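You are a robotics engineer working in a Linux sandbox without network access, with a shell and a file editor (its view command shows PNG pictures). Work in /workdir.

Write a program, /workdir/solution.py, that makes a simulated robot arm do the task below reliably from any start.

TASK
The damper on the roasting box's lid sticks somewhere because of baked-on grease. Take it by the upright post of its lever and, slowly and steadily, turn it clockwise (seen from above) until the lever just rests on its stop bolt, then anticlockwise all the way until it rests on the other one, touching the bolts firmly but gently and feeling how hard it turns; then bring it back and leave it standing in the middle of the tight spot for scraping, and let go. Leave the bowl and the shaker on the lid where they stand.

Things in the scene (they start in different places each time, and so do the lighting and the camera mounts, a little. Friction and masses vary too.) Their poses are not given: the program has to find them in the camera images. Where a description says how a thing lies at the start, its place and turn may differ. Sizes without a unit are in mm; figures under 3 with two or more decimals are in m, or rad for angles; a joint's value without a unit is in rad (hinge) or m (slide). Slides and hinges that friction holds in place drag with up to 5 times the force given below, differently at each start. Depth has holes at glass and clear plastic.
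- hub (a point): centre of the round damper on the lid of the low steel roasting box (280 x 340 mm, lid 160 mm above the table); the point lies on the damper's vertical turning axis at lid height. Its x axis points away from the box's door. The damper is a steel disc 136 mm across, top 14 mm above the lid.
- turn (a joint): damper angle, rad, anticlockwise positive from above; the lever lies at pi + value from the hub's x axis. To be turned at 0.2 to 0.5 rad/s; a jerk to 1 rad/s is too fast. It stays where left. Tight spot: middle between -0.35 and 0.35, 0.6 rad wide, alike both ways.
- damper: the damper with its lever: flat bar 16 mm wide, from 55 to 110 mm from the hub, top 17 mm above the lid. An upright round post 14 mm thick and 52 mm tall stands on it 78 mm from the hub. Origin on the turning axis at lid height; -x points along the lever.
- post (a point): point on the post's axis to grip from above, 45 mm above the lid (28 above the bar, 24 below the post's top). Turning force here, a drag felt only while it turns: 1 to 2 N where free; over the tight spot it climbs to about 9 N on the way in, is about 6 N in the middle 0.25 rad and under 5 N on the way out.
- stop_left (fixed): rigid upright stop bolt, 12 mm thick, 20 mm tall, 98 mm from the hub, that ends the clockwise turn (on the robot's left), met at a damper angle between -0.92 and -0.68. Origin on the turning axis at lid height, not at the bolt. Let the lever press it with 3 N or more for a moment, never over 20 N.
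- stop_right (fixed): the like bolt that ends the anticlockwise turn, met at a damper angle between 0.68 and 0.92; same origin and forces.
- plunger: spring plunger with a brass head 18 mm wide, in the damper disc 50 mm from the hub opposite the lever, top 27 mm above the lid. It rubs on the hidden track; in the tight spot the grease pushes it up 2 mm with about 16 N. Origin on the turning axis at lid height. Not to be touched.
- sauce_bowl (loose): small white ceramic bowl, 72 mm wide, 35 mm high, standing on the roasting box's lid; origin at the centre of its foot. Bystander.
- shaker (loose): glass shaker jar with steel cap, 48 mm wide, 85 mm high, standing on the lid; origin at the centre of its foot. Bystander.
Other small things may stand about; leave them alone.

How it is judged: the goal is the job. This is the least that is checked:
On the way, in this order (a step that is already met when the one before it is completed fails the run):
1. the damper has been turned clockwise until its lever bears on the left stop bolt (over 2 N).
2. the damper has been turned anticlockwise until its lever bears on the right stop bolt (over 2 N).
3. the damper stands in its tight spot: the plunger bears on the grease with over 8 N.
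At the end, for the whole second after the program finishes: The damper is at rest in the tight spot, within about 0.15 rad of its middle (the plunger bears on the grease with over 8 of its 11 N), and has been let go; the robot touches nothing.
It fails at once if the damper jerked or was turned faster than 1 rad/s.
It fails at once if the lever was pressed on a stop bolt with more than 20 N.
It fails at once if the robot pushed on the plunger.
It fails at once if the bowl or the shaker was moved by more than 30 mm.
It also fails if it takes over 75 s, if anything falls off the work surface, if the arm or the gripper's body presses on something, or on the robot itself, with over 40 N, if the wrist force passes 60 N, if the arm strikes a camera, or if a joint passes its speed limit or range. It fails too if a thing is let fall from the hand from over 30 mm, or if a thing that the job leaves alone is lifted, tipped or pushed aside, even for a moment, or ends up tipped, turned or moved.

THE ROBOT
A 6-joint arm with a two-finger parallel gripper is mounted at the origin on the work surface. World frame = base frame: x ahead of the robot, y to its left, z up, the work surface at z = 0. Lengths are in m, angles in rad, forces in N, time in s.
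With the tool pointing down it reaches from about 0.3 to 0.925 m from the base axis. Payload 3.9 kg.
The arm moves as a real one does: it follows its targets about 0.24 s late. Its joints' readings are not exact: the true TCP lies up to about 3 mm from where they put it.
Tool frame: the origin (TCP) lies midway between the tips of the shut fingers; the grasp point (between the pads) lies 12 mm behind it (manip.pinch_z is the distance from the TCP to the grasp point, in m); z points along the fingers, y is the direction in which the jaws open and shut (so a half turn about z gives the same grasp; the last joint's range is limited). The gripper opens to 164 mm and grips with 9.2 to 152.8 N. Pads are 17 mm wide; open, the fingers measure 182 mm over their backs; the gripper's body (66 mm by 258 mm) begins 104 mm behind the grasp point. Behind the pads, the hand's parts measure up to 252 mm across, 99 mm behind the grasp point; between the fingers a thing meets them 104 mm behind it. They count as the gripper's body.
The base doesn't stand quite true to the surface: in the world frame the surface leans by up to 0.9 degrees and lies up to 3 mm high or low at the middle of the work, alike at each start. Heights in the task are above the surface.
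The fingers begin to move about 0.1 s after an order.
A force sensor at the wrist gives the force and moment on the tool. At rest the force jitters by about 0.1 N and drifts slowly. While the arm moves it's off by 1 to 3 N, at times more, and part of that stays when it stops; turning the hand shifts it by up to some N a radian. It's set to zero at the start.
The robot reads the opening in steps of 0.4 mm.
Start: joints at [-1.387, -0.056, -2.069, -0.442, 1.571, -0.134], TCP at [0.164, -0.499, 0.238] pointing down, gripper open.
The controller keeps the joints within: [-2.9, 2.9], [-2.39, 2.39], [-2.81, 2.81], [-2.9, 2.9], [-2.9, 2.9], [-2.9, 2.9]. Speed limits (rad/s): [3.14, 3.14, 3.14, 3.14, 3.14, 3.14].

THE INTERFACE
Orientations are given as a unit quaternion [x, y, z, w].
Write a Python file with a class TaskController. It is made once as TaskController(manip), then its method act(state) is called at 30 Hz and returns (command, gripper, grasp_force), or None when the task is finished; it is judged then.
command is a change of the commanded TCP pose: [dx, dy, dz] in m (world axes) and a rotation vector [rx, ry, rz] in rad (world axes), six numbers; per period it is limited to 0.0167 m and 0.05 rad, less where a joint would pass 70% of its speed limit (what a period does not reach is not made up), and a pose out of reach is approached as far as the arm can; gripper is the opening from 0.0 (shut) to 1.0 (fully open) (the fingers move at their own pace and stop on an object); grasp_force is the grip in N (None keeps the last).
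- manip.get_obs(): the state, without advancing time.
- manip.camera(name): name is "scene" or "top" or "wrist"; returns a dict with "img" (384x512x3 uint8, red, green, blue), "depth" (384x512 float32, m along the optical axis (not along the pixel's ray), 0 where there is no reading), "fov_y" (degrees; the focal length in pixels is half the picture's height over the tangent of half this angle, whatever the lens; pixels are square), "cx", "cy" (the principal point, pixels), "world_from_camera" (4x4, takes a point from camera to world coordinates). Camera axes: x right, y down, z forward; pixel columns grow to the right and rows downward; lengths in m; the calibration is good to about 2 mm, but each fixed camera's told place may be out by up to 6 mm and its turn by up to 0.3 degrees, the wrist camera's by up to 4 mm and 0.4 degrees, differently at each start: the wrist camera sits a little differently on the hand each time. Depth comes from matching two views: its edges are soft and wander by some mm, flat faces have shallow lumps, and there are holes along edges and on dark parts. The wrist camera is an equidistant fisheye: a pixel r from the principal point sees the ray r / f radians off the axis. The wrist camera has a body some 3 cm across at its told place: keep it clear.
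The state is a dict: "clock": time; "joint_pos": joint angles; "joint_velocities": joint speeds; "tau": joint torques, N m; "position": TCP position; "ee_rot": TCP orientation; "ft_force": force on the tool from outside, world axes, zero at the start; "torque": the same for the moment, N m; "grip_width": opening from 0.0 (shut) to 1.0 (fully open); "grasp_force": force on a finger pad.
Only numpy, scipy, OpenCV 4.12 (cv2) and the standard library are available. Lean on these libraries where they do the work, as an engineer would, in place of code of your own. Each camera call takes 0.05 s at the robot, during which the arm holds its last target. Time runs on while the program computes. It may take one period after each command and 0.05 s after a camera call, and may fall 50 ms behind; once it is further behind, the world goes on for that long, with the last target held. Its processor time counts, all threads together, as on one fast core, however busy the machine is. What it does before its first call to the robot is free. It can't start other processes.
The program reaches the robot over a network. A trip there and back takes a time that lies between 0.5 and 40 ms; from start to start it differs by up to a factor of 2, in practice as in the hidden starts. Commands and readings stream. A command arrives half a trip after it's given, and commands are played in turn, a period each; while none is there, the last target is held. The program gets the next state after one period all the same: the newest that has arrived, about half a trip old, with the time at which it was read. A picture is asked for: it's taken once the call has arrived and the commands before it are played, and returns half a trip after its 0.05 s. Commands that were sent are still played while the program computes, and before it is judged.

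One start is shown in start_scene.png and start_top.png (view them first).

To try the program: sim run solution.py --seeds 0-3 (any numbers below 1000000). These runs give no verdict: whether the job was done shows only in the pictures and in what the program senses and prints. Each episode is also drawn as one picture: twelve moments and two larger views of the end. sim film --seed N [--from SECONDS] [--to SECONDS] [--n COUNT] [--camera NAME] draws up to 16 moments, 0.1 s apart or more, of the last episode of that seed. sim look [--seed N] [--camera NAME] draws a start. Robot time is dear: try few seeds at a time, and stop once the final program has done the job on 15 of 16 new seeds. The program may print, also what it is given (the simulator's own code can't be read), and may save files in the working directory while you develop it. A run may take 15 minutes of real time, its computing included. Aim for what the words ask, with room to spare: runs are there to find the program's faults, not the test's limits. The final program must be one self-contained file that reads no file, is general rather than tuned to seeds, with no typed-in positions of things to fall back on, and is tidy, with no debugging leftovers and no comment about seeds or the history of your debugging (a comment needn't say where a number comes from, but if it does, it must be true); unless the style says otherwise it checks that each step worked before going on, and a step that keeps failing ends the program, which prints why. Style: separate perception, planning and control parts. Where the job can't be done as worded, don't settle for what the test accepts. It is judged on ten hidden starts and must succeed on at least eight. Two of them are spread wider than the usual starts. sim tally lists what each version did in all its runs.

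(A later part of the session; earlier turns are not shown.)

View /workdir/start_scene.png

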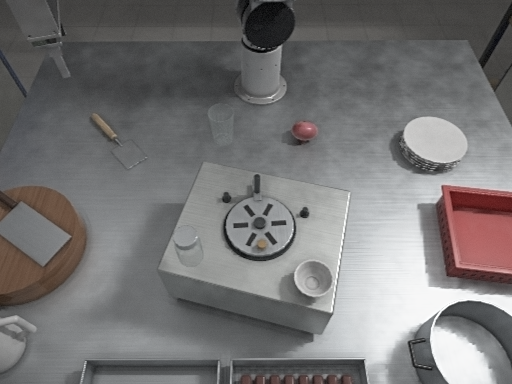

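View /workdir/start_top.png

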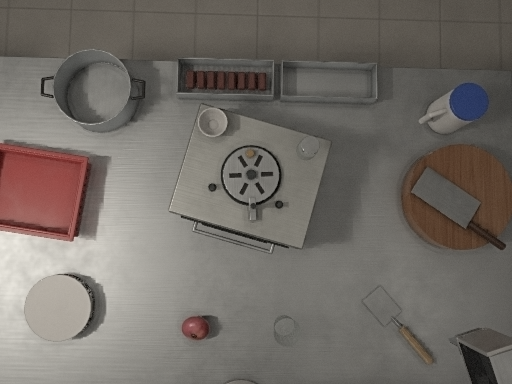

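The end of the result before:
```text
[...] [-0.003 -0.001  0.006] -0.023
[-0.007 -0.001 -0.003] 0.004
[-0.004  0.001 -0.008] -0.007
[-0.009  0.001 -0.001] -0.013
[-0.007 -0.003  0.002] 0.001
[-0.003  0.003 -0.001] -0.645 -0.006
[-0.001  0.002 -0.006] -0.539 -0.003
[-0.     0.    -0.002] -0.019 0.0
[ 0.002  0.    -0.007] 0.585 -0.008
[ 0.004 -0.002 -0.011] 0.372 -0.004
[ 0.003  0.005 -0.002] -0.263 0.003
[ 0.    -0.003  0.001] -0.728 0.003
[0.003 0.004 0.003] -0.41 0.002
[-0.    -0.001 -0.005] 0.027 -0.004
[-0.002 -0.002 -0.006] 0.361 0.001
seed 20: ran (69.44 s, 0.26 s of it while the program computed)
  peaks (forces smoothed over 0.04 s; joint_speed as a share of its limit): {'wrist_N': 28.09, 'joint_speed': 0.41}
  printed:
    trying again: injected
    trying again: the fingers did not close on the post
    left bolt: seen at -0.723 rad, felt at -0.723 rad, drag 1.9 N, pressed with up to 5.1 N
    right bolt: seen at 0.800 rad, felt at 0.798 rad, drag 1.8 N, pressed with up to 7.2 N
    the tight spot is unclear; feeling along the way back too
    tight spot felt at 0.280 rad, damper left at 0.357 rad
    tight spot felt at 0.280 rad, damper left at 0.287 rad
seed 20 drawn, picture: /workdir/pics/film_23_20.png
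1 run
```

```bash
cd /workdir; cat solution.py; python3 -m pyflakes solution.py 2>&1 | head -3; awk 'length>105' solution.py
```

```bash
cd /workdir; sim run solution.py --seeds 100-107
```

```text
"""Turn the roasting box's damper to both stops by feel and park it in its tight spot.

Perception: a fixed camera finds the box; wrist pictures from several hand angles give the
    turning axis, the lever and the stop bolts, free of the wrist camera's mounting error.
Planning:   hand poses on the post's circle, speed profiles, and the tight spot's place from
    the recorded drag.
Control:    generators that yield once per control period.

Units are m, rad, N and s. Damper angles count anticlockwise from above, from the box's x axis.
"""
from collections import deque
from dataclasses import dataclass

import cv2
import numpy as np
from scipy.ndimage import gaussian_filter1d
from scipy.optimize import least_squares
from scipy.spatial.transform import Rotation

# The box and its damper. Heights are above the lid, except the lid's own.
LID_HEIGHT = 0.160
LID_SIZE = (0.280, 0.340)
DISC_RADIUS = 0.068
DISC_TOP = 0.014
SLOT_COUNT = 6
POST_RADIUS = 0.078
POST_THICKNESS = 0.014
GRIP_HEIGHT = 0.045
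BOLT_RADIUS = 0.098
BOLT_TOP = 0.020
BOLT_STANDOFF = np.arcsin((0.008 + 0.006) / BOLT_RADIUS)  # lever to bolt when they touch
STOP_RANGE = (0.68, 0.92)
TIGHT_MIDDLE_RANGE = 0.35
TIGHT_HALF_WIDTH = 0.30
TIGHT_FLAT_HALF_WIDTH = 0.125
TIGHT_CORNER_WIDTH = 0.10  # the drag is uneven where ramp and flat meet, so the model blends there
CLOCKWISE, ANTICLOCKWISE = -1, 1
SIDE = {CLOCKWISE: "left", ANTICLOCKWISE: "right"}

# The robot.
PERIOD = 1 / 30
FULL_OPENING = 0.164
SENSOR_TO_GRIP = 0.26  # from the wrist sensor to the grasp point, along the fingers

# How the job is done.
TRAVEL_SPEED = 0.35
TRAVEL_TURN_RATE = 1.2
DESCENT_SPEED = 0.08
VIEW_HEIGHT = 0.145  # of the grasp point; the fingers then hide neither bolt
VIEW_ANGLES = (-0.8, 0.8)
READY_OPENING = 0.038
GRIP_FORCE = 30.0
TURN_RATE = 0.3
TURN_ACCELERATION = 0.6
CREEP_RATE = 0.012  # arm and bolt are stiff and the arm lags, so the last bit must be this slow
CREEP_ZONE = 0.03
RUN_UP = 0.1  # shortest turn towards a bolt that shows the free drag
CONTACT_FORCE = 2.0
PRESS_FORCE = 8.0  # at the post, on top of the drag; about 6.5 N at the bolt
FORCE_GAIN = 0.0009  # rad/s per N
JAM_FORCE = 30.0
PARK_TOLERANCE = 0.05


class StepFailed(Exception):
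    """A step did not work; the message says why."""


def wrap(angle):
    return (angle + np.pi) % (2 * np.pi) - np.pi


def yaw_rotation(angle):
    return Rotation.from_rotvec([0.0, 0.0, angle])


# ---------------------------------------------------------------------------------------------
# Perception
# ---------------------------------------------------------------------------------------------

class View:
    """One picture with its camera model."""

    def __init__(self, shot, fisheye=False):
        self.grey = cv2.cvtColor(shot["img"], cv2.COLOR_RGB2GRAY).astype(np.float32)
        self.pose = np.asarray(shot["world_from_camera"])
        self.fisheye = fisheye
        depth = shot["depth"]
        self.focal = depth.shape[0] / 2 / np.tan(np.radians(shot["fov_y"]) / 2)
        self.centre = np.array([shot["cx"], shot["cy"]])
        rows, cols = np.indices(depth.shape, dtype=np.float32)
        x, y = (cols - shot["cx"]) / self.focal, (rows - shot["cy"]) / self.focal
        if fisheye:
            off_axis = np.hypot(x, y) + 1e-9
            stretch = np.tan(off_axis) / off_axis
            x, y = x * stretch, y * stretch
        self.valid = depth > 0
        self.cloud = np.dstack([x * depth, y * depth, depth]) @ self.pose[:3, :3].T + self.pose[:3, 3]

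    def brightness_at(self, points):
        """Grey values seen at a 2-D grid of world points."""
        local = (points - self.pose[:3, 3]) @ self.pose[:3, :3]
        ray = local[..., :2] / local[..., 2:]
        if self.fisheye:
            slope = np.linalg.norm(ray, axis=-1, keepdims=True) + 1e-9
            ray = ray * np.arctan(slope) / slope
        pixels = (ray * self.focal + self.centre).astype(np.float32)
        return cv2.remap(self.grey, pixels, None, cv2.INTER_LINEAR)


@dataclass
class Plane:
    """z = slope . (x, y) + offset"""
    slope: np.ndarray
    offset: float

    @classmethod
    def fit(cls, points):
        """The nearly level plane that most of the points lie on."""
        design = np.c_[points[:, :2], np.ones(len(points))]
        coeffs = np.array([0.0, 0.0, np.median(points[:, 2])])
        for tolerance in (0.007, 0.005, 0.004):
            inliers = np.abs(design @ coeffs - points[:, 2]) < tolerance
            coeffs = np.linalg.lstsq(design[inliers], points[inliers, 2], rcond=None)[0]
        return cls(coeffs[:2], coeffs[2])

    def lift(self, xy, height=0.0):
        z = xy @ self.slope + self.offset + height
        return np.concatenate([xy, z[..., None]], axis=-1)

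    def height_of(self, points):
        return points[..., 2] - points[..., :2] @ self.slope - self.offset


@dataclass
class Sighting:
    """The damper as one wrist picture shows it. Angles are damper angles."""
    hub: np.ndarray
    slope: np.ndarray
    lever: float
    stops: dict  # turning direction -> angle at which the lever meets that bolt, or None
    hand_angle: float


def find_disc(view, lid, guess):
    """The disc's centre from depth: the centroid of what stands disc-high near the guess."""
    points = view.cloud[view.valid]
    height = lid.height_of(points)
    raised = points[(height > DISC_TOP / 2) & (height < 0.03), :2]
    centre = guess
    for _ in range(6):
        near = raised[np.linalg.norm(raised - centre, axis=1) < DISC_RADIUS + 0.006]
        if len(near) < 300:
            raise StepFailed("no damper disc on the lid")
        centre = near.mean(axis=0)
    return centre


def find_post(view, lid, hub):
    """World direction from the post to the hub, from depth."""
    points = view.cloud[view.valid]
    height = lid.height_of(points)
    inward = hub - points[(height > 0.035) & (height < 0.078), :2]
    inward = inward[np.abs(np.linalg.norm(inward, axis=1) - POST_RADIUS) < 0.016]
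    if len(inward) < 5:
        raise StepFailed("the lever's post is not to be seen")
    x, y = np.median(inward, axis=0)
    return np.arctan2(y, x)


def broad_regions(mask, width):
    """The mask's three largest regions, without parts narrower than `width` pixels."""
    mask = cv2.morphologyEx(mask.astype(np.uint8), cv2.MORPH_CLOSE, np.ones((3, 3)))
    mask = cv2.morphologyEx(mask, cv2.MORPH_OPEN, np.ones((width, width)))
    _, labels, stats, _ = cv2.connectedComponentsWithStats(mask)
    largest = 1 + np.argsort(-stats[1:, cv2.CC_STAT_AREA])[:3]
    return [labels == label for label in largest if stats[label, cv2.CC_STAT_AREA] > 1000]


def find_box(view):
    """Rough hub position and the box's heading (its x axis) from a fixed camera."""
    lid_high = view.valid & (np.abs(view.cloud[..., 2] - (LID_HEIGHT + DISC_TOP / 2)) < 0.027)
    for region in broad_regions(lid_high, 9):
        lid = Plane.fit(view.cloud[region & view.valid])
        flat = region & view.valid & (np.abs(lid.height_of(view.cloud)) < 0.006)
        for face in broad_regions(flat, 7):
            centre, size, degrees = cv2.minAreaRect(view.cloud[face & flat, :2].astype(np.float32))
            if np.abs(np.sort(size) - LID_SIZE).max() > 0.035:
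                continue
            hub = find_disc(view, lid, np.array(centre))
            heading = np.radians(degrees) + (np.pi / 2 if size[0] > size[1] else 0.0)
            if np.cos(find_post(view, lid, hub) - heading) < 0:
                heading += np.pi
            return lid.lift(hub), wrap(heading)
    raise StepFailed("no lid of the box's size in the picture")


def unwrap(view, lid, hub, radii, directions, height):
    """The picture in polar form (radius x direction); directions point inward to the hub."""
    inward = np.c_[np.cos(directions), np.sin(directions)]
    return view.brightness_at(lid.lift(hub - radii[:, None, None] * inward, height))


def refine_hub(view, lid, hub):
    """Fit a circle to the edge between the disc and the dark track around it."""
    radii = DISC_RADIUS + np.arange(-0.007, 0.007, 0.00025)
    directions = np.linspace(-np.pi, np.pi, 120, endpoint=False)
    polar = np.log1p(unwrap(view, lid, hub, radii, directions, DISC_TOP))
    edge = radii[gaussian_filter1d(polar, 3, axis=0, order=1).argmin(axis=0)]
    rim = hub - edge[:, None] * np.c_[np.cos(directions), np.sin(directions)]
    fit = least_squares(lambda c: np.linalg.norm(rim - c[:2], axis=1) - c[2],
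                        [*hub, DISC_RADIUS], loss="cauchy", f_scale=0.0005)
    if np.mean(np.abs(fit.fun) < 0.001) < 0.5 or abs(fit.x[2] - DISC_RADIUS) > 0.004:
        raise StepFailed("the disc's edge is not clear")
    return fit.x[:2]


def refine_lever(view, lid, hub, rough):
    """Sharpen the lever's direction by the vent slots: it lies midway between two of them."""
    directions = np.linspace(-np.pi, np.pi, 360, endpoint=False)
    polar = unwrap(view, lid, hub, np.arange(0.027, 0.039, 0.001), rough + directions, DISC_TOP)
    harmonic = np.log1p(polar).mean(axis=0) @ np.exp(1j * SLOT_COUNT * directions)
    correction = np.angle(harmonic) / SLOT_COUNT
    return rough + correction if abs(correction) < 0.08 else rough


def find_stop(view, lid, hub, heading, lever, direction):
    """Damper angle at which the lever meets the bolt on that side, or None if it is not seen."""
    step = 0.004
    angles = direction * (BOLT_STANDOFF + np.arange(STOP_RANGE[0] - 0.3, STOP_RANGE[1] + 0.3, step))
    radii = BOLT_RADIUS + np.arange(-0.005, 0.0055, 0.001)
    profile = np.log1p(unwrap(view, lid, hub, radii, heading + angles, BOLT_TOP / 2)).mean(axis=0)
    # A bolt is a dark patch with a rise in brightness to either side.
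    rise = gaussian_filter1d(profile, 4, order=1)
    half = round(0.008 / BOLT_RADIUS / step)
    contrast = np.roll(rise, -half) - np.roll(rise, half)
    stops = direction * angles - BOLT_STANDOFF
    possible = ((stops > max(STOP_RANGE[0] - 0.07, direction * lever - 0.02))
                & (stops < STOP_RANGE[1] + 0.07))
    if not possible.any():
        return None
    best = np.argmax(np.where(possible, contrast, -np.inf))
    # Unlike a shadow, it stands above the lid (or is too dark to give any depth).
    bolt = hub - BOLT_RADIUS * np.array([np.cos(heading + angles[best]), np.sin(heading + angles[best])])
    near = view.valid & (np.abs(view.cloud[..., :2] - bolt).max(axis=-1) < 0.004)
    if near.any() and np.percentile(lid.height_of(view.cloud[near]), 80) < 0.006:
        return None
    return direction * stops[best]


def locate_disc(view, rough_hub):
    """The lid's plane and the hub's (x, y) in a wrist picture taken from above the hub."""
    points = view.cloud[::2, ::2][view.valid[::2, ::2]]
    distance = np.linalg.norm(points[:, :2] - rough_hub[:2], axis=1)
    around = (distance > 0.085) & (distance < 0.13) & (np.abs(points[:, 2] - rough_hub[2]) < 0.02)
    if around.sum() < 500:
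        raise StepFailed("the lid is not under the wrist camera")
    lid = Plane.fit(points[around])
    return lid, refine_hub(view, lid, find_disc(view, lid, rough_hub[:2]))


def sight_damper(view, rough_hub, heading, hand_angle):
    """Hub, lever and bolts from above, with the fingers clear of the post."""
    lid, hub = locate_disc(view, rough_hub)
    lever = wrap(refine_lever(view, lid, hub, find_post(view, lid, hub)) - heading)
    stops = {d: find_stop(view, lid, hub, heading, lever, d) for d in (CLOCKWISE, ANTICLOCKWISE)}
    return Sighting(lid.lift(hub), lid.slope, lever, stops, hand_angle)


def sight_held_lever(view, damper):
    """The lever's angle while the fingers hide the post."""
    lid, hub = locate_disc(view, damper.hub)
    return wrap(refine_lever(view, lid, hub, damper.heading + damper.lever) - damper.heading)


def without_mounting_error(readings, hand_angles):
    """Split planar readings into the true value and an error that turns with the hand.

    Returns the true value and the largest misfit.
    """
    design = np.c_[np.ones(len(readings)), np.exp(1j * np.array(hand_angles))]
    values = np.array([complex(*reading[:2]) for reading in readings])
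    solution = np.linalg.lstsq(design, values, rcond=None)[0]
    return np.array([solution[0].real, solution[0].imag]), np.abs(design @ solution - values).max()


def agreed(angles, what):
    """The mean of the readings that agree; at least two must."""
    angles = np.array([angle for angle in angles if angle is not None])
    close = angles[np.abs(angles - np.median(angles)) < 0.02] if len(angles) else angles
    if len(close) < 2:
        raise StepFailed(f"the wrist pictures do not agree on {what}")
    return close.mean()


def fuse(sightings, heading):
    """One model of the damper from sightings at different hand angles."""
    hand_angles = [s.hand_angle for s in sightings]
    xy, misfit = without_mounting_error([s.hub for s in sightings], hand_angles)
    if misfit > 0.001:
        raise StepFailed("the wrist pictures do not agree on the hub")
    slope, _ = without_mounting_error([s.slope for s in sightings], hand_angles)
    return Damper(
        hub=np.r_[xy, np.mean([s.hub[2] for s in sightings])], heading=heading, slope=slope,
        lever=agreed([s.lever for s in sightings], "the lever"),
        stops={d: agreed([s.stops[d] for s in sightings], f"the {SIDE[d]} bolt") for d in SIDE})


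def turning_force(force, moment):
    """The anticlockwise force at the post that equals the hand's whole moment about the hub.

    Takes the load on the tool in tool axes (y is anticlockwise, z down). The pads pass on a
    twist as well as a push. The push shows both in the force and, with less noise, in the
    bending moment at the wrist.
    """
    push = -0.3 * force[1] + 0.7 * moment[0] / SENSOR_TO_GRIP
    return push + moment[2] / POST_RADIUS


# ---------------------------------------------------------------------------------------------
# Planning
# ---------------------------------------------------------------------------------------------

class Damper:
    """Where the damper is, and the hand poses that go with it."""

    def __init__(self, hub, heading, slope=(0.0, 0.0), lever=None, stops=None):
        self.hub, self.heading, self.lever, self.stops = hub, heading, lever, stops
        self.frame = Rotation.from_rotvec([slope[1], -slope[0], 0.0]) * yaw_rotation(heading)

    def grasp_pose(self, angle, height=GRIP_HEIGHT, radius=POST_RADIUS):
        """Grasp point and hand rotation: jaws across the lever, wrist camera over the hub."""
        turned = self.frame * yaw_rotation(angle)
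        return (self.hub + turned.apply([-radius, 0.0, height]),
                turned * Rotation.from_rotvec([np.pi, 0.0, 0.0]))

    def angle_of(self, point):
        x, y, _ = self.frame.inv().apply(self.hub - point)
        return np.arctan2(y, x)


def plan_move(start, goal, speed):
    """Poses, one per period, on a smooth path that swings round the robot's base."""
    ends = np.array([[np.hypot(*p[:2]), np.arctan2(p[1], p[0]), p[2]] for p, _ in (start, goal)])
< truncated lines 345-349 >
...ation / PERIOD) + 2)[1:]:
        share = t * t * (3 - 2 * t)
        reach, bearing, z = ends[0] + share * change
        yield (np.array([reach * np.cos(bearing), reach * np.sin(bearing), z]),
               Rotation.from_rotvec(share * turn) * start[1])


def plan_turn(distance):
    """Signed rates, one per period, that turn steadily by that distance, with soft ends."""
    left, rate = abs(distance), 0.0
    while left > 1e-6:
        rate = min(TURN_RATE, rate + TURN_ACCELERATION * PERIOD,
                   np.sqrt(2 * TURN_ACCELERATION * left), left / PERIOD)
        left -= rate * PERIOD
        yield np.sign(distance) * rate


def find_tight_spot(record):
    """The tight spot's middle from (angle, direction, turning force) samples; None if unclear.

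    The plunger rides up a ramp, over a flat and down a ramp. Its friction follows its lift and
    opposes the motion; on the ramps its spring also pushes the damper outward. The sizes of
    both, of the free drag and of the sensor's bias are fitted for each candidate middle.
    """
    angle, direction, force = np.array(record).T
    background = np.c_[direction, np.ones_like(angle), angle]

    def fit(design):
        sizes = np.linalg.lstsq(design, force, rcond=None)[0]
        return sizes, np.sum((design @ sizes - force) ** 2)

    best, least = None, 0.6 * fit(background)[1]
    for middle in np.arange(-TIGHT_MIDDLE_RANGE - 0.08, TIGHT_MIDDLE_RANGE + 0.08, 0.005):
        away = np.abs(angle - middle)
        lift = np.clip((TIGHT_HALF_WIDTH - away) / (TIGHT_HALF_WIDTH - TIGHT_FLAT_HALF_WIDTH), 0, 1)
        on_ramp = np.clip(0.5 + (away - TIGHT_FLAT_HALF_WIDTH) / TIGHT_CORNER_WIDTH, 0, 1)
        climb = lift * on_ramp * np.sign(middle - angle)
        (friction, spring, *_), misfit = fit(np.c_[lift * direction, climb, background])
        if misfit < least and min(friction, spring) > -0.2 and friction + spring > 0.7:
            best, least = middle, misfit
    return best


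# ---------------------------------------------------------------------------------------------
# Control
# ---------------------------------------------------------------------------------------------

class Arm:
    """Keeps the hand's target (grasp point and rotation) and turns it into commands."""

    def __init__(self, manip, state):
        self.manip = manip
        self.pinch = np.array([0.0, 0.0, manip.pinch_z])
        self.loads = deque(maxlen=10)
        self.load_zero = np.zeros(6)
        self.opening = FULL_OPENING
        self.update(state)
        self.target = self.sent = self.pose

    def update(self, state):
        rotation = Rotation.from_quat(state["ee_rot"])
        self.pose = (state["position"] - rotation.apply(self.pinch), rotation)
        self.width = state["grip_width"] * FULL_OPENING
        self.pad_force = state["grasp_force"]
        self.loads.append(rotation.inv().apply([state["ft_force"], state["torque"]]).ravel())

    def command(self):
        (point, rotation), (last_point, last_rotation) = self.target, self.sent
        shift = point + rotation.apply(self.pinch) - last_point - last_rotation.apply(self.pinch)
        self.sent = self.target
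        return (np.r_[shift, (rotation * last_rotation.inv()).as_rotvec()],
                self.opening / FULL_OPENING, GRIP_FORCE)

    def load(self):
        """Force and moment on the tool since the last tare, in tool axes."""
        return np.split(self.loads[-1] - self.load_zero, 2)

    def tare(self):
        self.load_zero = np.mean(self.loads, axis=0)

    def look(self, camera):
        return View(self.manip.camera(camera), fisheye=camera == "wrist")

    def wait(self, seconds):
        for _ in range(round(seconds / PERIOD)):
            yield

    def move(self, goal, speed=TRAVEL_SPEED, force_limit=np.inf):
        for pose in plan_move(self.target, goal, speed):
            if np.linalg.norm(self.load()[0]) > force_limit:
                self.target = self.pose
                raise StepFailed("the hand ran into something")
            self.target = pose
            yield

    def go_to(self, goal, speed=TRAVEL_SPEED, force_limit=np.inf):
        """Move, come to rest, and make up for whatever the arm did not follow."""
        for _ in range(3):
            yield from self.move(goal, speed, force_limit)
            yield from self.wait(0.6)
            if (np.linalg.norm(self.pose[0] - goal[0]) < 0.002
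                    and (self.pose[1] * goal[1].inv()).magnitude() < 0.02):
                return
            self.target = self.sent = self.pose
        raise StepFailed("the arm does not reach its target")

    def rise_to(self, z):
        point, rotation = self.target
        yield from self.move((np.r_[point[:2], max(z, point[2])], rotation), 0.2)

    def move_fingers(self, opening, speed):
        steps = int(abs(opening - self.opening) / speed / PERIOD) + 2
        for width in np.linspace(self.opening, opening, steps)[1:]:
            self.opening = width
            yield


class Crank:
    """Turns the damper by its gripped post and feels the drag."""

    def __init__(self, arm, damper, seen_lever, record):
        self.arm, self.damper, self.record = arm, damper, record
        self.target = damper.lever
        self.give = np.zeros(2)  # towards the hub and downward
        # Angles are those the camera sees; the arm's own readings differ from them a little.
        self.offset = seen_lever - damper.angle_of(arm.pose[0])
        self.angles = deque([seen_lever], maxlen=6)
        self.forces = deque([0.0], maxlen=20)

    @property
    def angle(self):
        return self.angles[-1]

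    def force(self, samples=2):
        """Anticlockwise turning force at the post, averaged over the last samples."""
        return np.mean(list(self.forces)[-samples:])

    def step(self, rate):
        """One period of turning. The circle gives way to side loads beyond the arm's friction."""
        side_load = self.arm.load()[0][[0, 2]]
        self.give += 1e-4 * (side_load - np.clip(side_load, -6.0, 6.0)) * PERIOD
        self.target += rate * PERIOD
        self.arm.target = self.damper.grasp_pose(
            self.target, GRIP_HEIGHT - self.give[1], POST_RADIUS - self.give[0])
        yield
        self.angles.append(self.damper.angle_of(self.arm.pose[0]) + self.offset)
        self.forces.append(turning_force(*self.arm.load()))
        if not holds_post(self.arm):
            raise StepFailed("the post slipped out of the fingers")
        if abs(self.force()) > JAM_FORCE or np.abs(self.give).max() > 0.005:
            raise StepFailed("the damper jams")

    def turn_to(self, angle):
        """Turn steadily, noting the drag wherever the damper is up to speed."""
        for rate in plan_turn(angle - self.offset - self.target):
            yield from self.step(rate)
            moved = (self.angle - self.angles[0]) * np.sign(rate)
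            if moved > 0.6 * TURN_RATE * PERIOD * (self.angles.maxlen - 1):
                self.record.append((self.angle, np.sign(rate), self.force(1)))

    def push(self, force):
        """One period of steering the turning force towards a value."""
        yield from self.step(np.clip(FORCE_GAIN * (force - self.force()), -CREEP_RATE, CREEP_RATE))

    def touch_stop(self, direction):
        """Turn up to a bolt, creep onto it and lean on it for a moment."""
        expected = self.damper.stops[direction]
        if direction * (expected - self.angle) < RUN_UP:
            yield from self.turn_to(expected - direction * RUN_UP)
        yield from self.turn_to(expected - direction * CREEP_ZONE)
        drag = yield from self.creep_to_contact(direction, expected)
        yield from self.lean_on_bolt(direction, drag)

    def creep_to_contact(self, direction, expected):
        """Creep until the force rises above the drag; returns the drag."""
        drag = np.inf
        while direction * (self.angle - expected) < 0.06:
            drag = min(drag, direction * np.median(self.forces))
            if direction * self.force() > drag + CONTACT_FORCE:
                return drag
            yield from self.step(direction * CREEP_RATE)
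        raise StepFailed(f"the {SIDE[direction]} bolt is not felt where it was seen")

    def lean_on_bolt(self, direction, drag):
        """Build up the pressing force and hold it for half a second."""
        pressed = peak = 0.0
        for _ in range(round(6.0 / PERIOD)):
            yield from self.push(direction * (drag + PRESS_FORCE))
            surplus = direction * self.force() - drag
            peak = max(peak, surplus)
            pressed = pressed + PERIOD if surplus > 0.75 * PRESS_FORCE else 0.0
            if pressed > 0.5:
                print(f"{SIDE[direction]} bolt: seen at {self.damper.stops[direction]:.3f} rad, "
                      f"felt at {self.angle:.3f} rad, drag {drag:.1f} N, "
                      f"pressed with up to {peak * POST_RADIUS / BOLT_RADIUS:.1f} N")
                return
        raise StepFailed(f"the lever does not bear on the {SIDE[direction]} bolt")

    def come_to_rest(self):
        for _ in range(round(0.5 / PERIOD)):
            yield from self.step(0.0)

    def unload(self):
        """Take the strain off the post, so that nothing springs when the fingers open."""
        for _ in range(round(1.0 / PERIOD)):
            yield from self.push(0.0)


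def holds_post(arm):
    return abs(arm.width - POST_THICKNESS) < 0.003 and arm.pad_force > GRIP_FORCE / 3


def with_retries(step, attempts, recover=None):
    """Run step(attempt) until it works; the last failure is passed on."""
    for attempt in range(attempts):
        try:
            return (yield from step(attempt))
        except StepFailed as failure:
            if attempt == attempts - 1:
                raise
            print(f"trying again: {failure}")
            if recover:
                yield from recover()


class Job:
    """The steps of the task, in order."""

    def __init__(self, arm):
        self.arm = arm
        self.damper = None
        self.record = []

    def run(self):
        try:
            self.damper = yield from with_retries(self.locate_box, 4)
            self.arm.opening = READY_OPENING
            yield from self.arm.rise_to(self.damper.hub[2] + VIEW_HEIGHT)
            crank = yield from with_retries(self.take_post, 2, recover=self.let_go)
            yield from crank.touch_stop(CLOCKWISE)
            yield from crank.touch_stop(ANTICLOCKWISE)
            middle = yield from self.return_to_tight_spot(crank)
            yield from self.leave_at(crank, middle)
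        except StepFailed as failure:
            print(f"giving up: {failure}")
            if self.damper is not None:
                yield from self.let_go()

    def locate_box(self, attempt):
        """A first rough model, from the two fixed cameras in turn."""
        yield
        return Damper(*find_box(self.arm.look(("scene", "top")[attempt % 2])))

    def sight_from(self, angle):
        yield from self.arm.go_to(self.damper.grasp_pose(angle, VIEW_HEIGHT))
        return sight_damper(self.arm.look("wrist"), self.damper.hub, self.damper.heading, angle)

    def survey(self, attempt):
        """Look from both sides and then from over the lever; a retry uses other viewpoints."""
        sightings = []
        for angle in VIEW_ANGLES:
            sightings.append((yield from self.sight_from(angle * (1 - 0.2 * attempt))))
        sightings.append((yield from self.sight_from(sightings[-1].lever)))
        return fuse(sightings, self.damper.heading)

    def take_post(self, _attempt):
        self.damper = yield from with_retries(self.survey, 3)
        return (yield from self.grip())

    def grip(self):
        """Come down round the post and close so slowly that the fingers cannot flick the lever."""
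        arm, damper = self.arm, self.damper
        yield from arm.go_to(damper.grasp_pose(damper.lever, GRIP_HEIGHT + 0.045), 2 * DESCENT_SPEED)
        arm.tare()
        yield from arm.go_to(damper.grasp_pose(damper.lever), DESCENT_SPEED, force_limit=10.0)
        yield from arm.move_fingers(POST_THICKNESS + 0.008, 0.04)
        arm.tare()
        yield from arm.move_fingers(POST_THICKNESS - 0.004, 0.008)
        arm.opening = 0.0
        yield from arm.wait(0.4)
        if not holds_post(arm):
            raise StepFailed("the fingers did not close on the post")
        return Crank(arm, damper, sight_held_lever(arm.look("wrist"), damper), self.record)

    def return_to_tight_spot(self, crank):
        """Turn back to the middle as felt so far, then correct it by what the way back showed."""
        middle = find_tight_spot(self.record)
        if middle is None:
            print("the tight spot is unclear; feeling along the way back too")
            yield from crank.turn_to(self.damper.stops[CLOCKWISE] + 2 * CREEP_ZONE)
        else:
            yield from crank.turn_to(middle)
        yield from crank.come_to_rest()
        middle = find_tight_spot(self.record)
        if middle is None:
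            raise StepFailed("no tight spot can be felt")
        return middle

    def leave_at(self, crank, middle):
        """Let go at the middle and check by eye that the lever stayed there."""
        for attempts_left in (1, 0):
            if abs(crank.angle - middle) > PARK_TOLERANCE / 2:
                yield from crank.turn_to(middle)
                yield from crank.come_to_rest()
            yield from crank.unload()
            yield from self.let_go()
            self.damper.lever = (yield from self.sight_from(middle)).lever
            print(f"tight spot felt at {middle:.3f} rad, damper left at {self.damper.lever:.3f} rad")
            if abs(self.damper.lever - middle) < PARK_TOLERANCE:
                return
            if attempts_left:
                crank = yield from self.grip()
        raise StepFailed("the damper does not stay in the middle of the tight spot")

    def let_go(self):
        arm = self.arm
        if arm.opening < POST_THICKNESS:
            arm.opening = POST_THICKNESS - 0.002
            yield from arm.move_fingers(POST_THICKNESS + 0.005, 0.01)
        yield from arm.move_fingers(READY_OPENING, 0.04)
        yield from arm.wait(0.3)
        if arm.width < READY_OPENING - 0.005:
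            raise StepFailed("the fingers do not open")
        yield from arm.rise_to(self.damper.hub[2] + VIEW_HEIGHT)


class TaskController:
    def __init__(self, manip):
        self.manip = manip
        self.arm = None
        self.steps = None

    def act(self, state):
        if self.arm is None:
            self.arm = Arm(self.manip, state)
            self.steps = Job(self.arm).run()
        self.arm.update(state)
        try:
            next(self.steps)
        except StopIteration:
            return None
        except StepFailed as failure:
            print(f"cannot withdraw: {failure}")
            return None
        return self.arm.command()
```

```text
seed 100: ran (42.19 s, 0.99 s of it while the program computed)
  peaks (forces smoothed over 0.04 s; joint_speed as a share of its limit): {'wrist_N': 12.9, 'joint_speed': 0.41}
  printed:
    left bolt: seen at -0.775 rad, felt at -0.784 rad, drag 3.1 N, pressed with up to 5.2 N
    right bolt: seen at 0.737 rad, felt at 0.734 rad, drag 3.3 N, pressed with up to 6.5 N
    tight spot felt at -0.050 rad, damper left at -0.045 rad
seed 101: ran (37.97 s, 0.76 s of it while the program computed)
  peaks (forces smoothed over 0.04 s; joint_speed as a share of its limit): {'wrist_N': 24.2, 'joint_speed': 0.42}
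  printed:
    left bolt: seen at -0.824 rad, felt at -0.816 rad, drag 2.2 N, pressed with up to 5.6 N
    right bolt: seen at 0.811 rad, felt at 0.809 rad, drag 2.4 N, pressed with up to 7.4 N
    tight spot felt at 0.330 rad, damper left at 0.321 rad
seed 102: ran (42.93 s, 0.97 s of it while the program computed)
  peaks (forces smoothed over 0.04 s; joint_speed as a share of its limit): {'wrist_N': 24.16, 'joint_speed': 0.42}
  printed:
    left bolt: seen at -0.832 rad, felt at -0.838 rad, drag 1.6 N, pressed with up to 6.1 N
    right bolt: seen at 0.916 rad, felt at 0.919 rad, drag 1.7 N, pressed with up to 5.5 N
    tight spot felt at 0.050 rad, damper left at 0.049 rad
seed 103: ran (38.88 s, 0.89 s of it while the program computed)
  peaks (forces smoothed over 0.04 s; joint_speed as a share of its limit): {'wrist_N': 15.97, 'joint_speed': 0.41}
  printed:
    left bolt: seen at -0.739 rad, felt at -0.742 rad, drag 3.1 N, pressed with up to 5.1 N
    right bolt: seen at 0.717 rad, felt at 0.713 rad, drag 3.1 N, pressed with up to 8.4 N
    tight spot felt at 0.120 rad, damper left at 0.107 rad
seed 104: ran (39.24 s, 0.39 s of it while the program computed)
  peaks (forces smoothed over 0.04 s; joint_speed as a share of its limit): {'wrist_N': 18.87, 'joint_speed': 0.42}
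  printed:
    left bolt: seen at -0.709 rad, felt at -0.710 rad, drag 4.0 N, pressed with up to 6.6 N
    right bolt: seen at 0.811 rad, felt at 0.809 rad, drag 3.6 N, pressed with up to 7.0 N
    tight spot felt at 0.225 rad, damper left at 0.238 rad
seed 105: ran (44.04 s, 0.3 s of it while the program computed)
  peaks (forces smoothed over 0.04 s; joint_speed as a share of its limit): {'wrist_N': 22.9, 'joint_speed': 0.43}
  printed:
    left bolt: seen at -0.831 rad, felt at -0.847 rad, drag 2.6 N, pressed with up to 7.8 N
    right bolt: seen at 0.841 rad, felt at 0.844 rad, drag 2.8 N, pressed with up to 7.1 N
    tight spot felt at -0.055 rad, damper left at -0.038 rad
seed 106: ran (40.49 s, 0.42 s of it while the program computed)
  peaks (forces smoothed over 0.04 s; joint_speed as a share of its limit): {'wrist_N': 21.51, 'joint_speed': 0.42}
  printed:
    left bolt: seen at -0.900 rad, felt at -0.906 rad, drag 1.6 N, pressed with up to 6.6 N
    right bolt: seen at 0.697 rad, felt at 0.690 rad, drag 2.3 N, pressed with up to 7.4 N
    tight spot felt at -0.205 rad, damper left at -0.191 rad
seed 107: ran (39.02 s, 0.54 s of it while the program computed)
  peaks (forces smoothed over 0.04 s; joint_speed as a share of its limit): {'wrist_N': 23.92, 'joint_speed': 0.42}
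  printed:
    left bolt: seen at -0.856 rad, felt at -0.856 rad, drag 1.2 N, pressed with up to 6.3 N
    right bolt: seen at 0.928 rad, felt at 0.926 rad, drag 0.7 N, pressed with up to 7.8 N
    tight spot felt at 0.350 rad, damper left at 0.342 rad
seed 100 drawn, picture: /workdir/pics/film_31_100.png
seed 101 drawn, picture: /workdir/pics/film_31_101.png
seed 102 drawn, picture: /workdir/pics/film_31_102.png
seed 103 drawn, picture: /workdir/pics/film_31_103.png
seed 104 drawn, picture: /workdir/pics/film_31_104.png
seed 105 drawn, picture: /workdir/pics/film_31_105.png
seed 106 drawn, picture: /workdir/pics/film_31_106.png
seed 107 drawn, picture: /workdir/pics/film_31_107.png
8 run
```

```bash
cd /workdir; sim run solution.py --seeds 108-115; sim film --seed 105 --from 12 --to 44 --n 16 --camera wrist; sim tally
```

```text
seed 108: ran (39.9 s, 0.27 s of it while the program computed)
  peaks (forces smoothed over 0.04 s; joint_speed as a share of its limit): {'wrist_N': 24.04, 'joint_speed': 0.42}
  printed:
    left bolt: seen at -0.784 rad, felt at -0.788 rad, drag 1.2 N, pressed with up to 7.4 N
    right bolt: seen at 0.716 rad, felt at 0.723 rad, drag 1.1 N, pressed with up to 6.7 N
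    tight spot felt at 0.275 rad, damper left at 0.258 rad
seed 109: ran (41.73 s, 0.47 s of it while the program computed)
  peaks (forces smoothed over 0.04 s; joint_speed as a share of its limit): {'wrist_N': 17.02, 'joint_speed': 0.42}
  printed:
    left bolt: seen at -0.799 rad, felt at -0.797 rad, drag 3.3 N, pressed with up to 5.8 N
    right bolt: seen at 0.880 rad, felt at 0.870 rad, drag 3.5 N, pressed with up to 8.1 N
    tight spot felt at 0.005 rad, damper left at 0.046 rad
seed 110: ran (41.62 s, 0.09 s of it while the program computed)
  peaks (forces smoothed over 0.04 s; joint_speed as a share of its limit): {'wrist_N': 25.92, 'joint_speed': 0.42}
  printed:
    left bolt: seen at -0.891 rad, felt at -0.893 rad, drag 1.0 N, pressed with up to 6.8 N
    right bolt: seen at 0.749 rad, felt at 0.753 rad, drag 1.2 N, pressed with up to 5.4 N
    tight spot felt at -0.135 rad, damper left at -0.132 rad
seed 111: ran (41.04 s, 0.47 s of it while the program computed)
  peaks (forces smoothed over 0.04 s; joint_speed as a share of its limit): {'wrist_N': 16.09, 'joint_speed': 0.42}
  printed:
    left bolt: seen at -0.737 rad, felt at -0.741 rad, drag 4.0 N, pressed with up to 5.3 N
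    right bolt: seen at 0.920 rad, felt at 0.918 rad, drag 4.3 N, pressed with up to 8.1 N
    tight spot felt at 0.340 rad, damper left at 0.333 rad
seed 112: ran (40.02 s, 0.19 s of it while the program computed)
  peaks (forces smoothed over 0.04 s; joint_speed as a share of its limit): {'wrist_N': 22.62, 'joint_speed': 0.42}
  printed:
    left bolt: seen at -0.913 rad, felt at -0.906 rad, drag 2.2 N, pressed with up to 8.2 N
    right bolt: seen at 0.751 rad, felt at 0.758 rad, drag 2.4 N, pressed with up to 6.5 N
    tight spot felt at -0.055 rad, damper left at -0.049 rad
seed 113: ran (41.67 s, 0.32 s of it while the program computed)
  peaks (forces smoothed over 0.04 s; joint_speed as a share of its limit): {'wrist_N': 13.71, 'joint_speed': 0.41}
  printed:
    left bolt: seen at -0.771 rad, felt at -0.767 rad, drag 2.0 N, pressed with up to 5.0 N
    right bolt: seen at 0.867 rad, felt at 0.862 rad, drag 2.4 N, pressed with up to 8.3 N
    tight spot felt at -0.220 rad, damper left at -0.192 rad
seed 114: ran (43.03 s, 0.11 s of it while the program computed)
  peaks (forces smoothed over 0.04 s; joint_speed as a share of its limit): {'wrist_N': 16.64, 'joint_speed': 0.42}
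  printed:
    left bolt: seen at -0.917 rad, felt at -0.914 rad, drag 4.2 N, pressed with up to 6.1 N
    right bolt: seen at 0.916 rad, felt at 0.922 rad, drag 3.9 N, pressed with up to 6.5 N
    tight spot felt at 0.015 rad, damper left at 0.041 rad
seed 115: ran (42.56 s, 0.11 s of it while the program computed)
  peaks (forces smoothed over 0.04 s; joint_speed as a share of its limit): {'wrist_N': 20.59, 'joint_speed': 0.41}
  printed:
    left bolt: seen at -0.849 rad, felt at -0.853 rad, drag 4.0 N, pressed with up to 5.2 N
    right bolt: seen at 0.757 rad, felt at 0.766 rad, drag 3.7 N, pressed with up to 5.9 N
    tight spot felt at 0.135 rad, damper left at 0.119 rad
seed 108 drawn, picture: /workdir/pics/film_39_108.png
seed 109 drawn, picture: /workdir/pics/film_39_109.png
seed 110 drawn, picture: /workdir/pics/film_39_110.png
seed 111 drawn, picture: /workdir/pics/film_39_111.png
seed 112 drawn, picture: /workdir/pics/film_39_112.png
seed 113 drawn, picture: /workdir/pics/film_39_113.png
seed 114 drawn, picture: /workdir/pics/film_39_114.png
seed 115 drawn, picture: /workdir/pics/film_39_115.png
8 run
picture: /workdir/pics/part_0_105.png
version 1, cap.py: 8 runs, on seeds 0-7; peak wrist force 0 N, highest fall 0 mm, largest shift of a thing to be left alone 0 mm
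version 2, dry.py: 2 runs, on seeds 0-1; peak wrist force 1 N, highest fall 0 mm, largest shift of a thing to be left alone 0 mm
version 3, exp.py: 2 runs, on seeds 0-1; peak wrist force 21 N, highest fall 0 mm, largest shift of a thing to be left alone 0 mm
version 4, dev.py: 4 runs, on seeds 0-3; peak wrist force 24 N, highest fall 0 mm, largest shift of a thing to be left alone 0 mm
version 5, dev.py: 6 runs, on seeds 10-15; peak wrist force 25 N, highest fall 0 mm, largest shift of a thing to be left alone 0 mm
version 6, fault.py: 1 runs, on seeds 20; peak wrist force 28 N, highest fall 0 mm, largest shift of a thing to be left alone 0 mm
version 7, solution.py as it stands: 16 runs, on seeds 100-115; peak wrist force 26 N, highest fall 0 mm, largest shift of a thing to be left alone 0 mm
```

View /workdir/pics/part_0_105.png

View /workdir/pics/film_39_109.png

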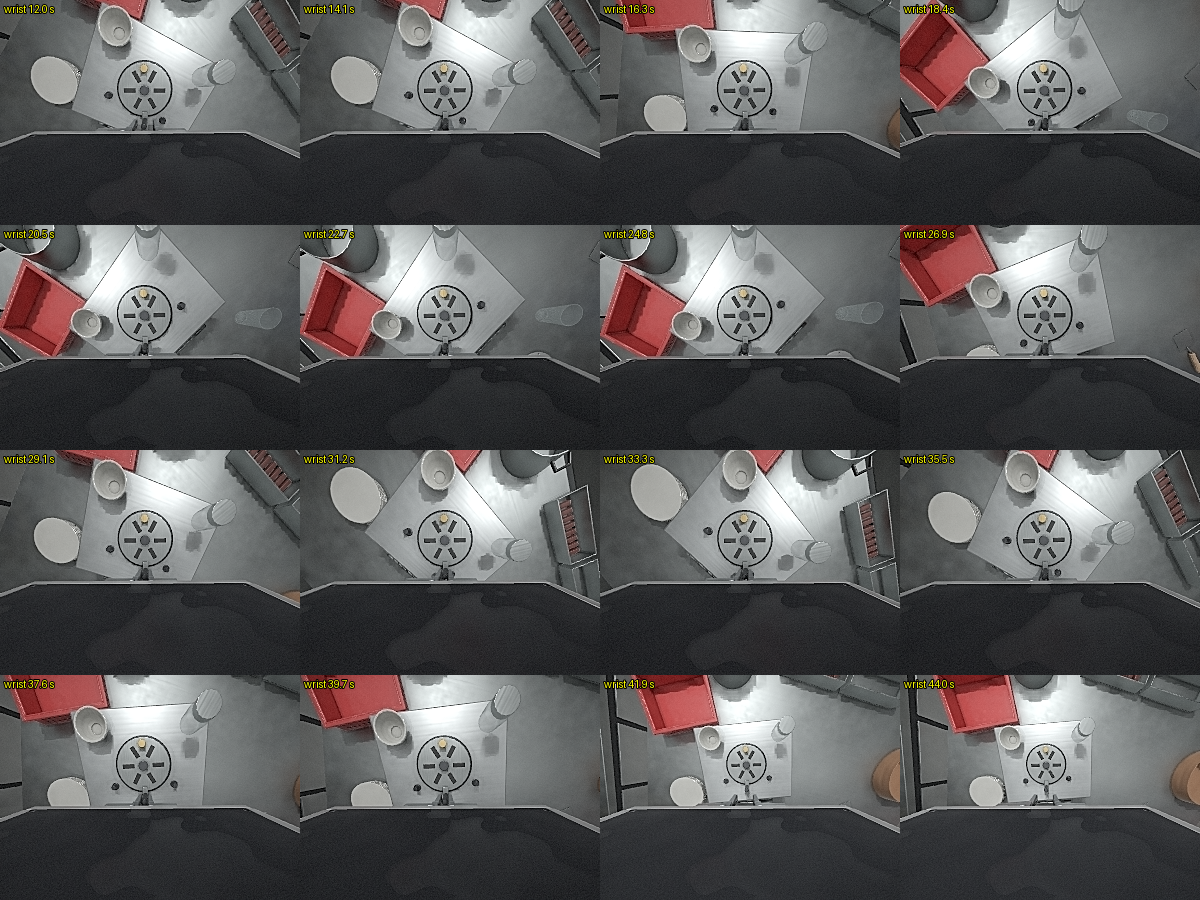

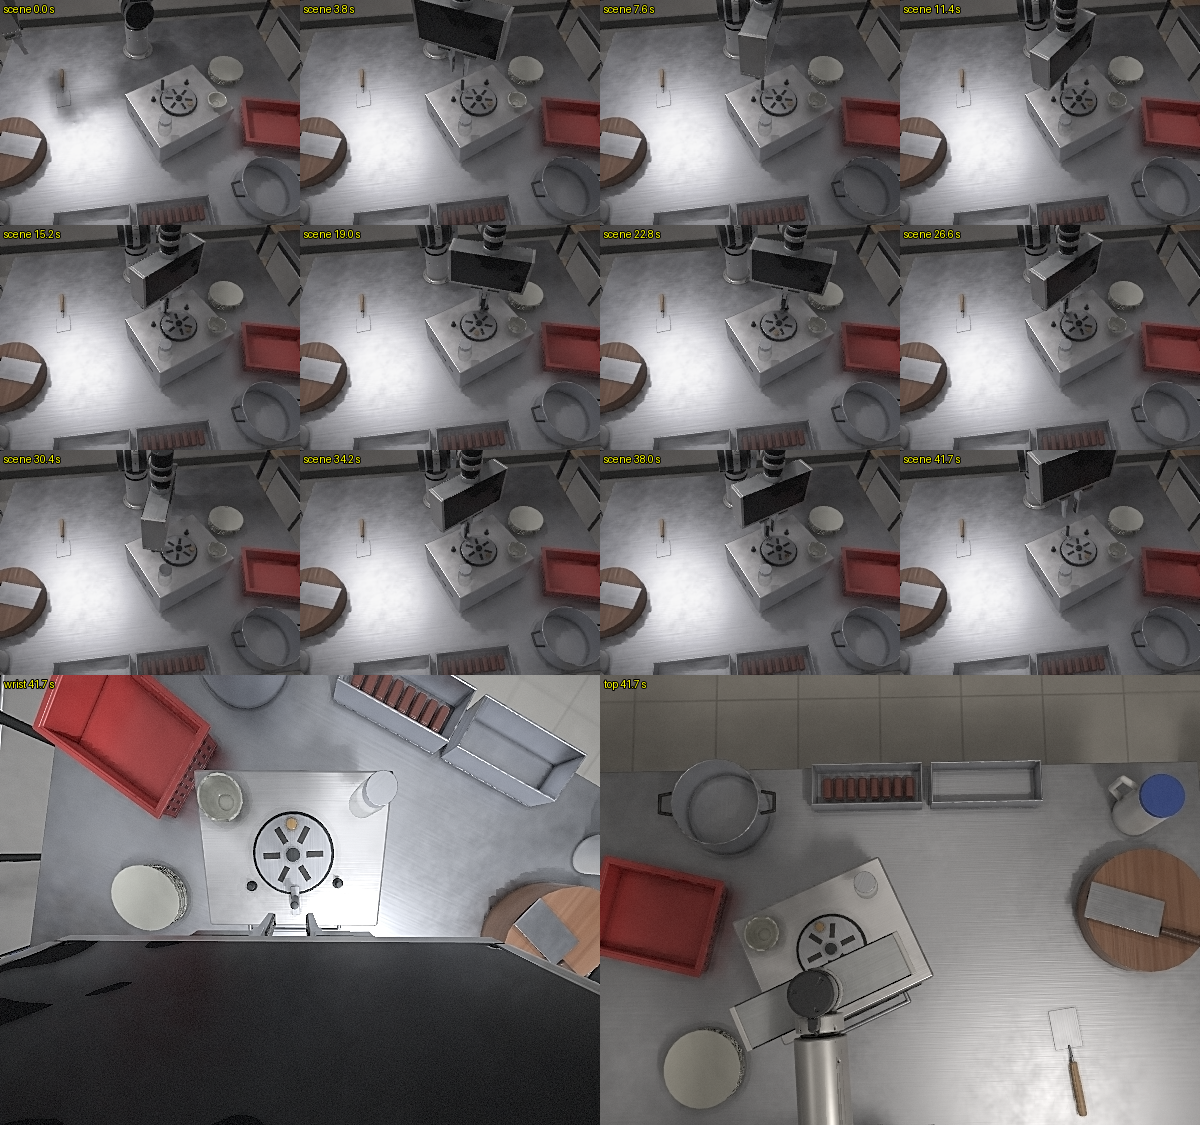

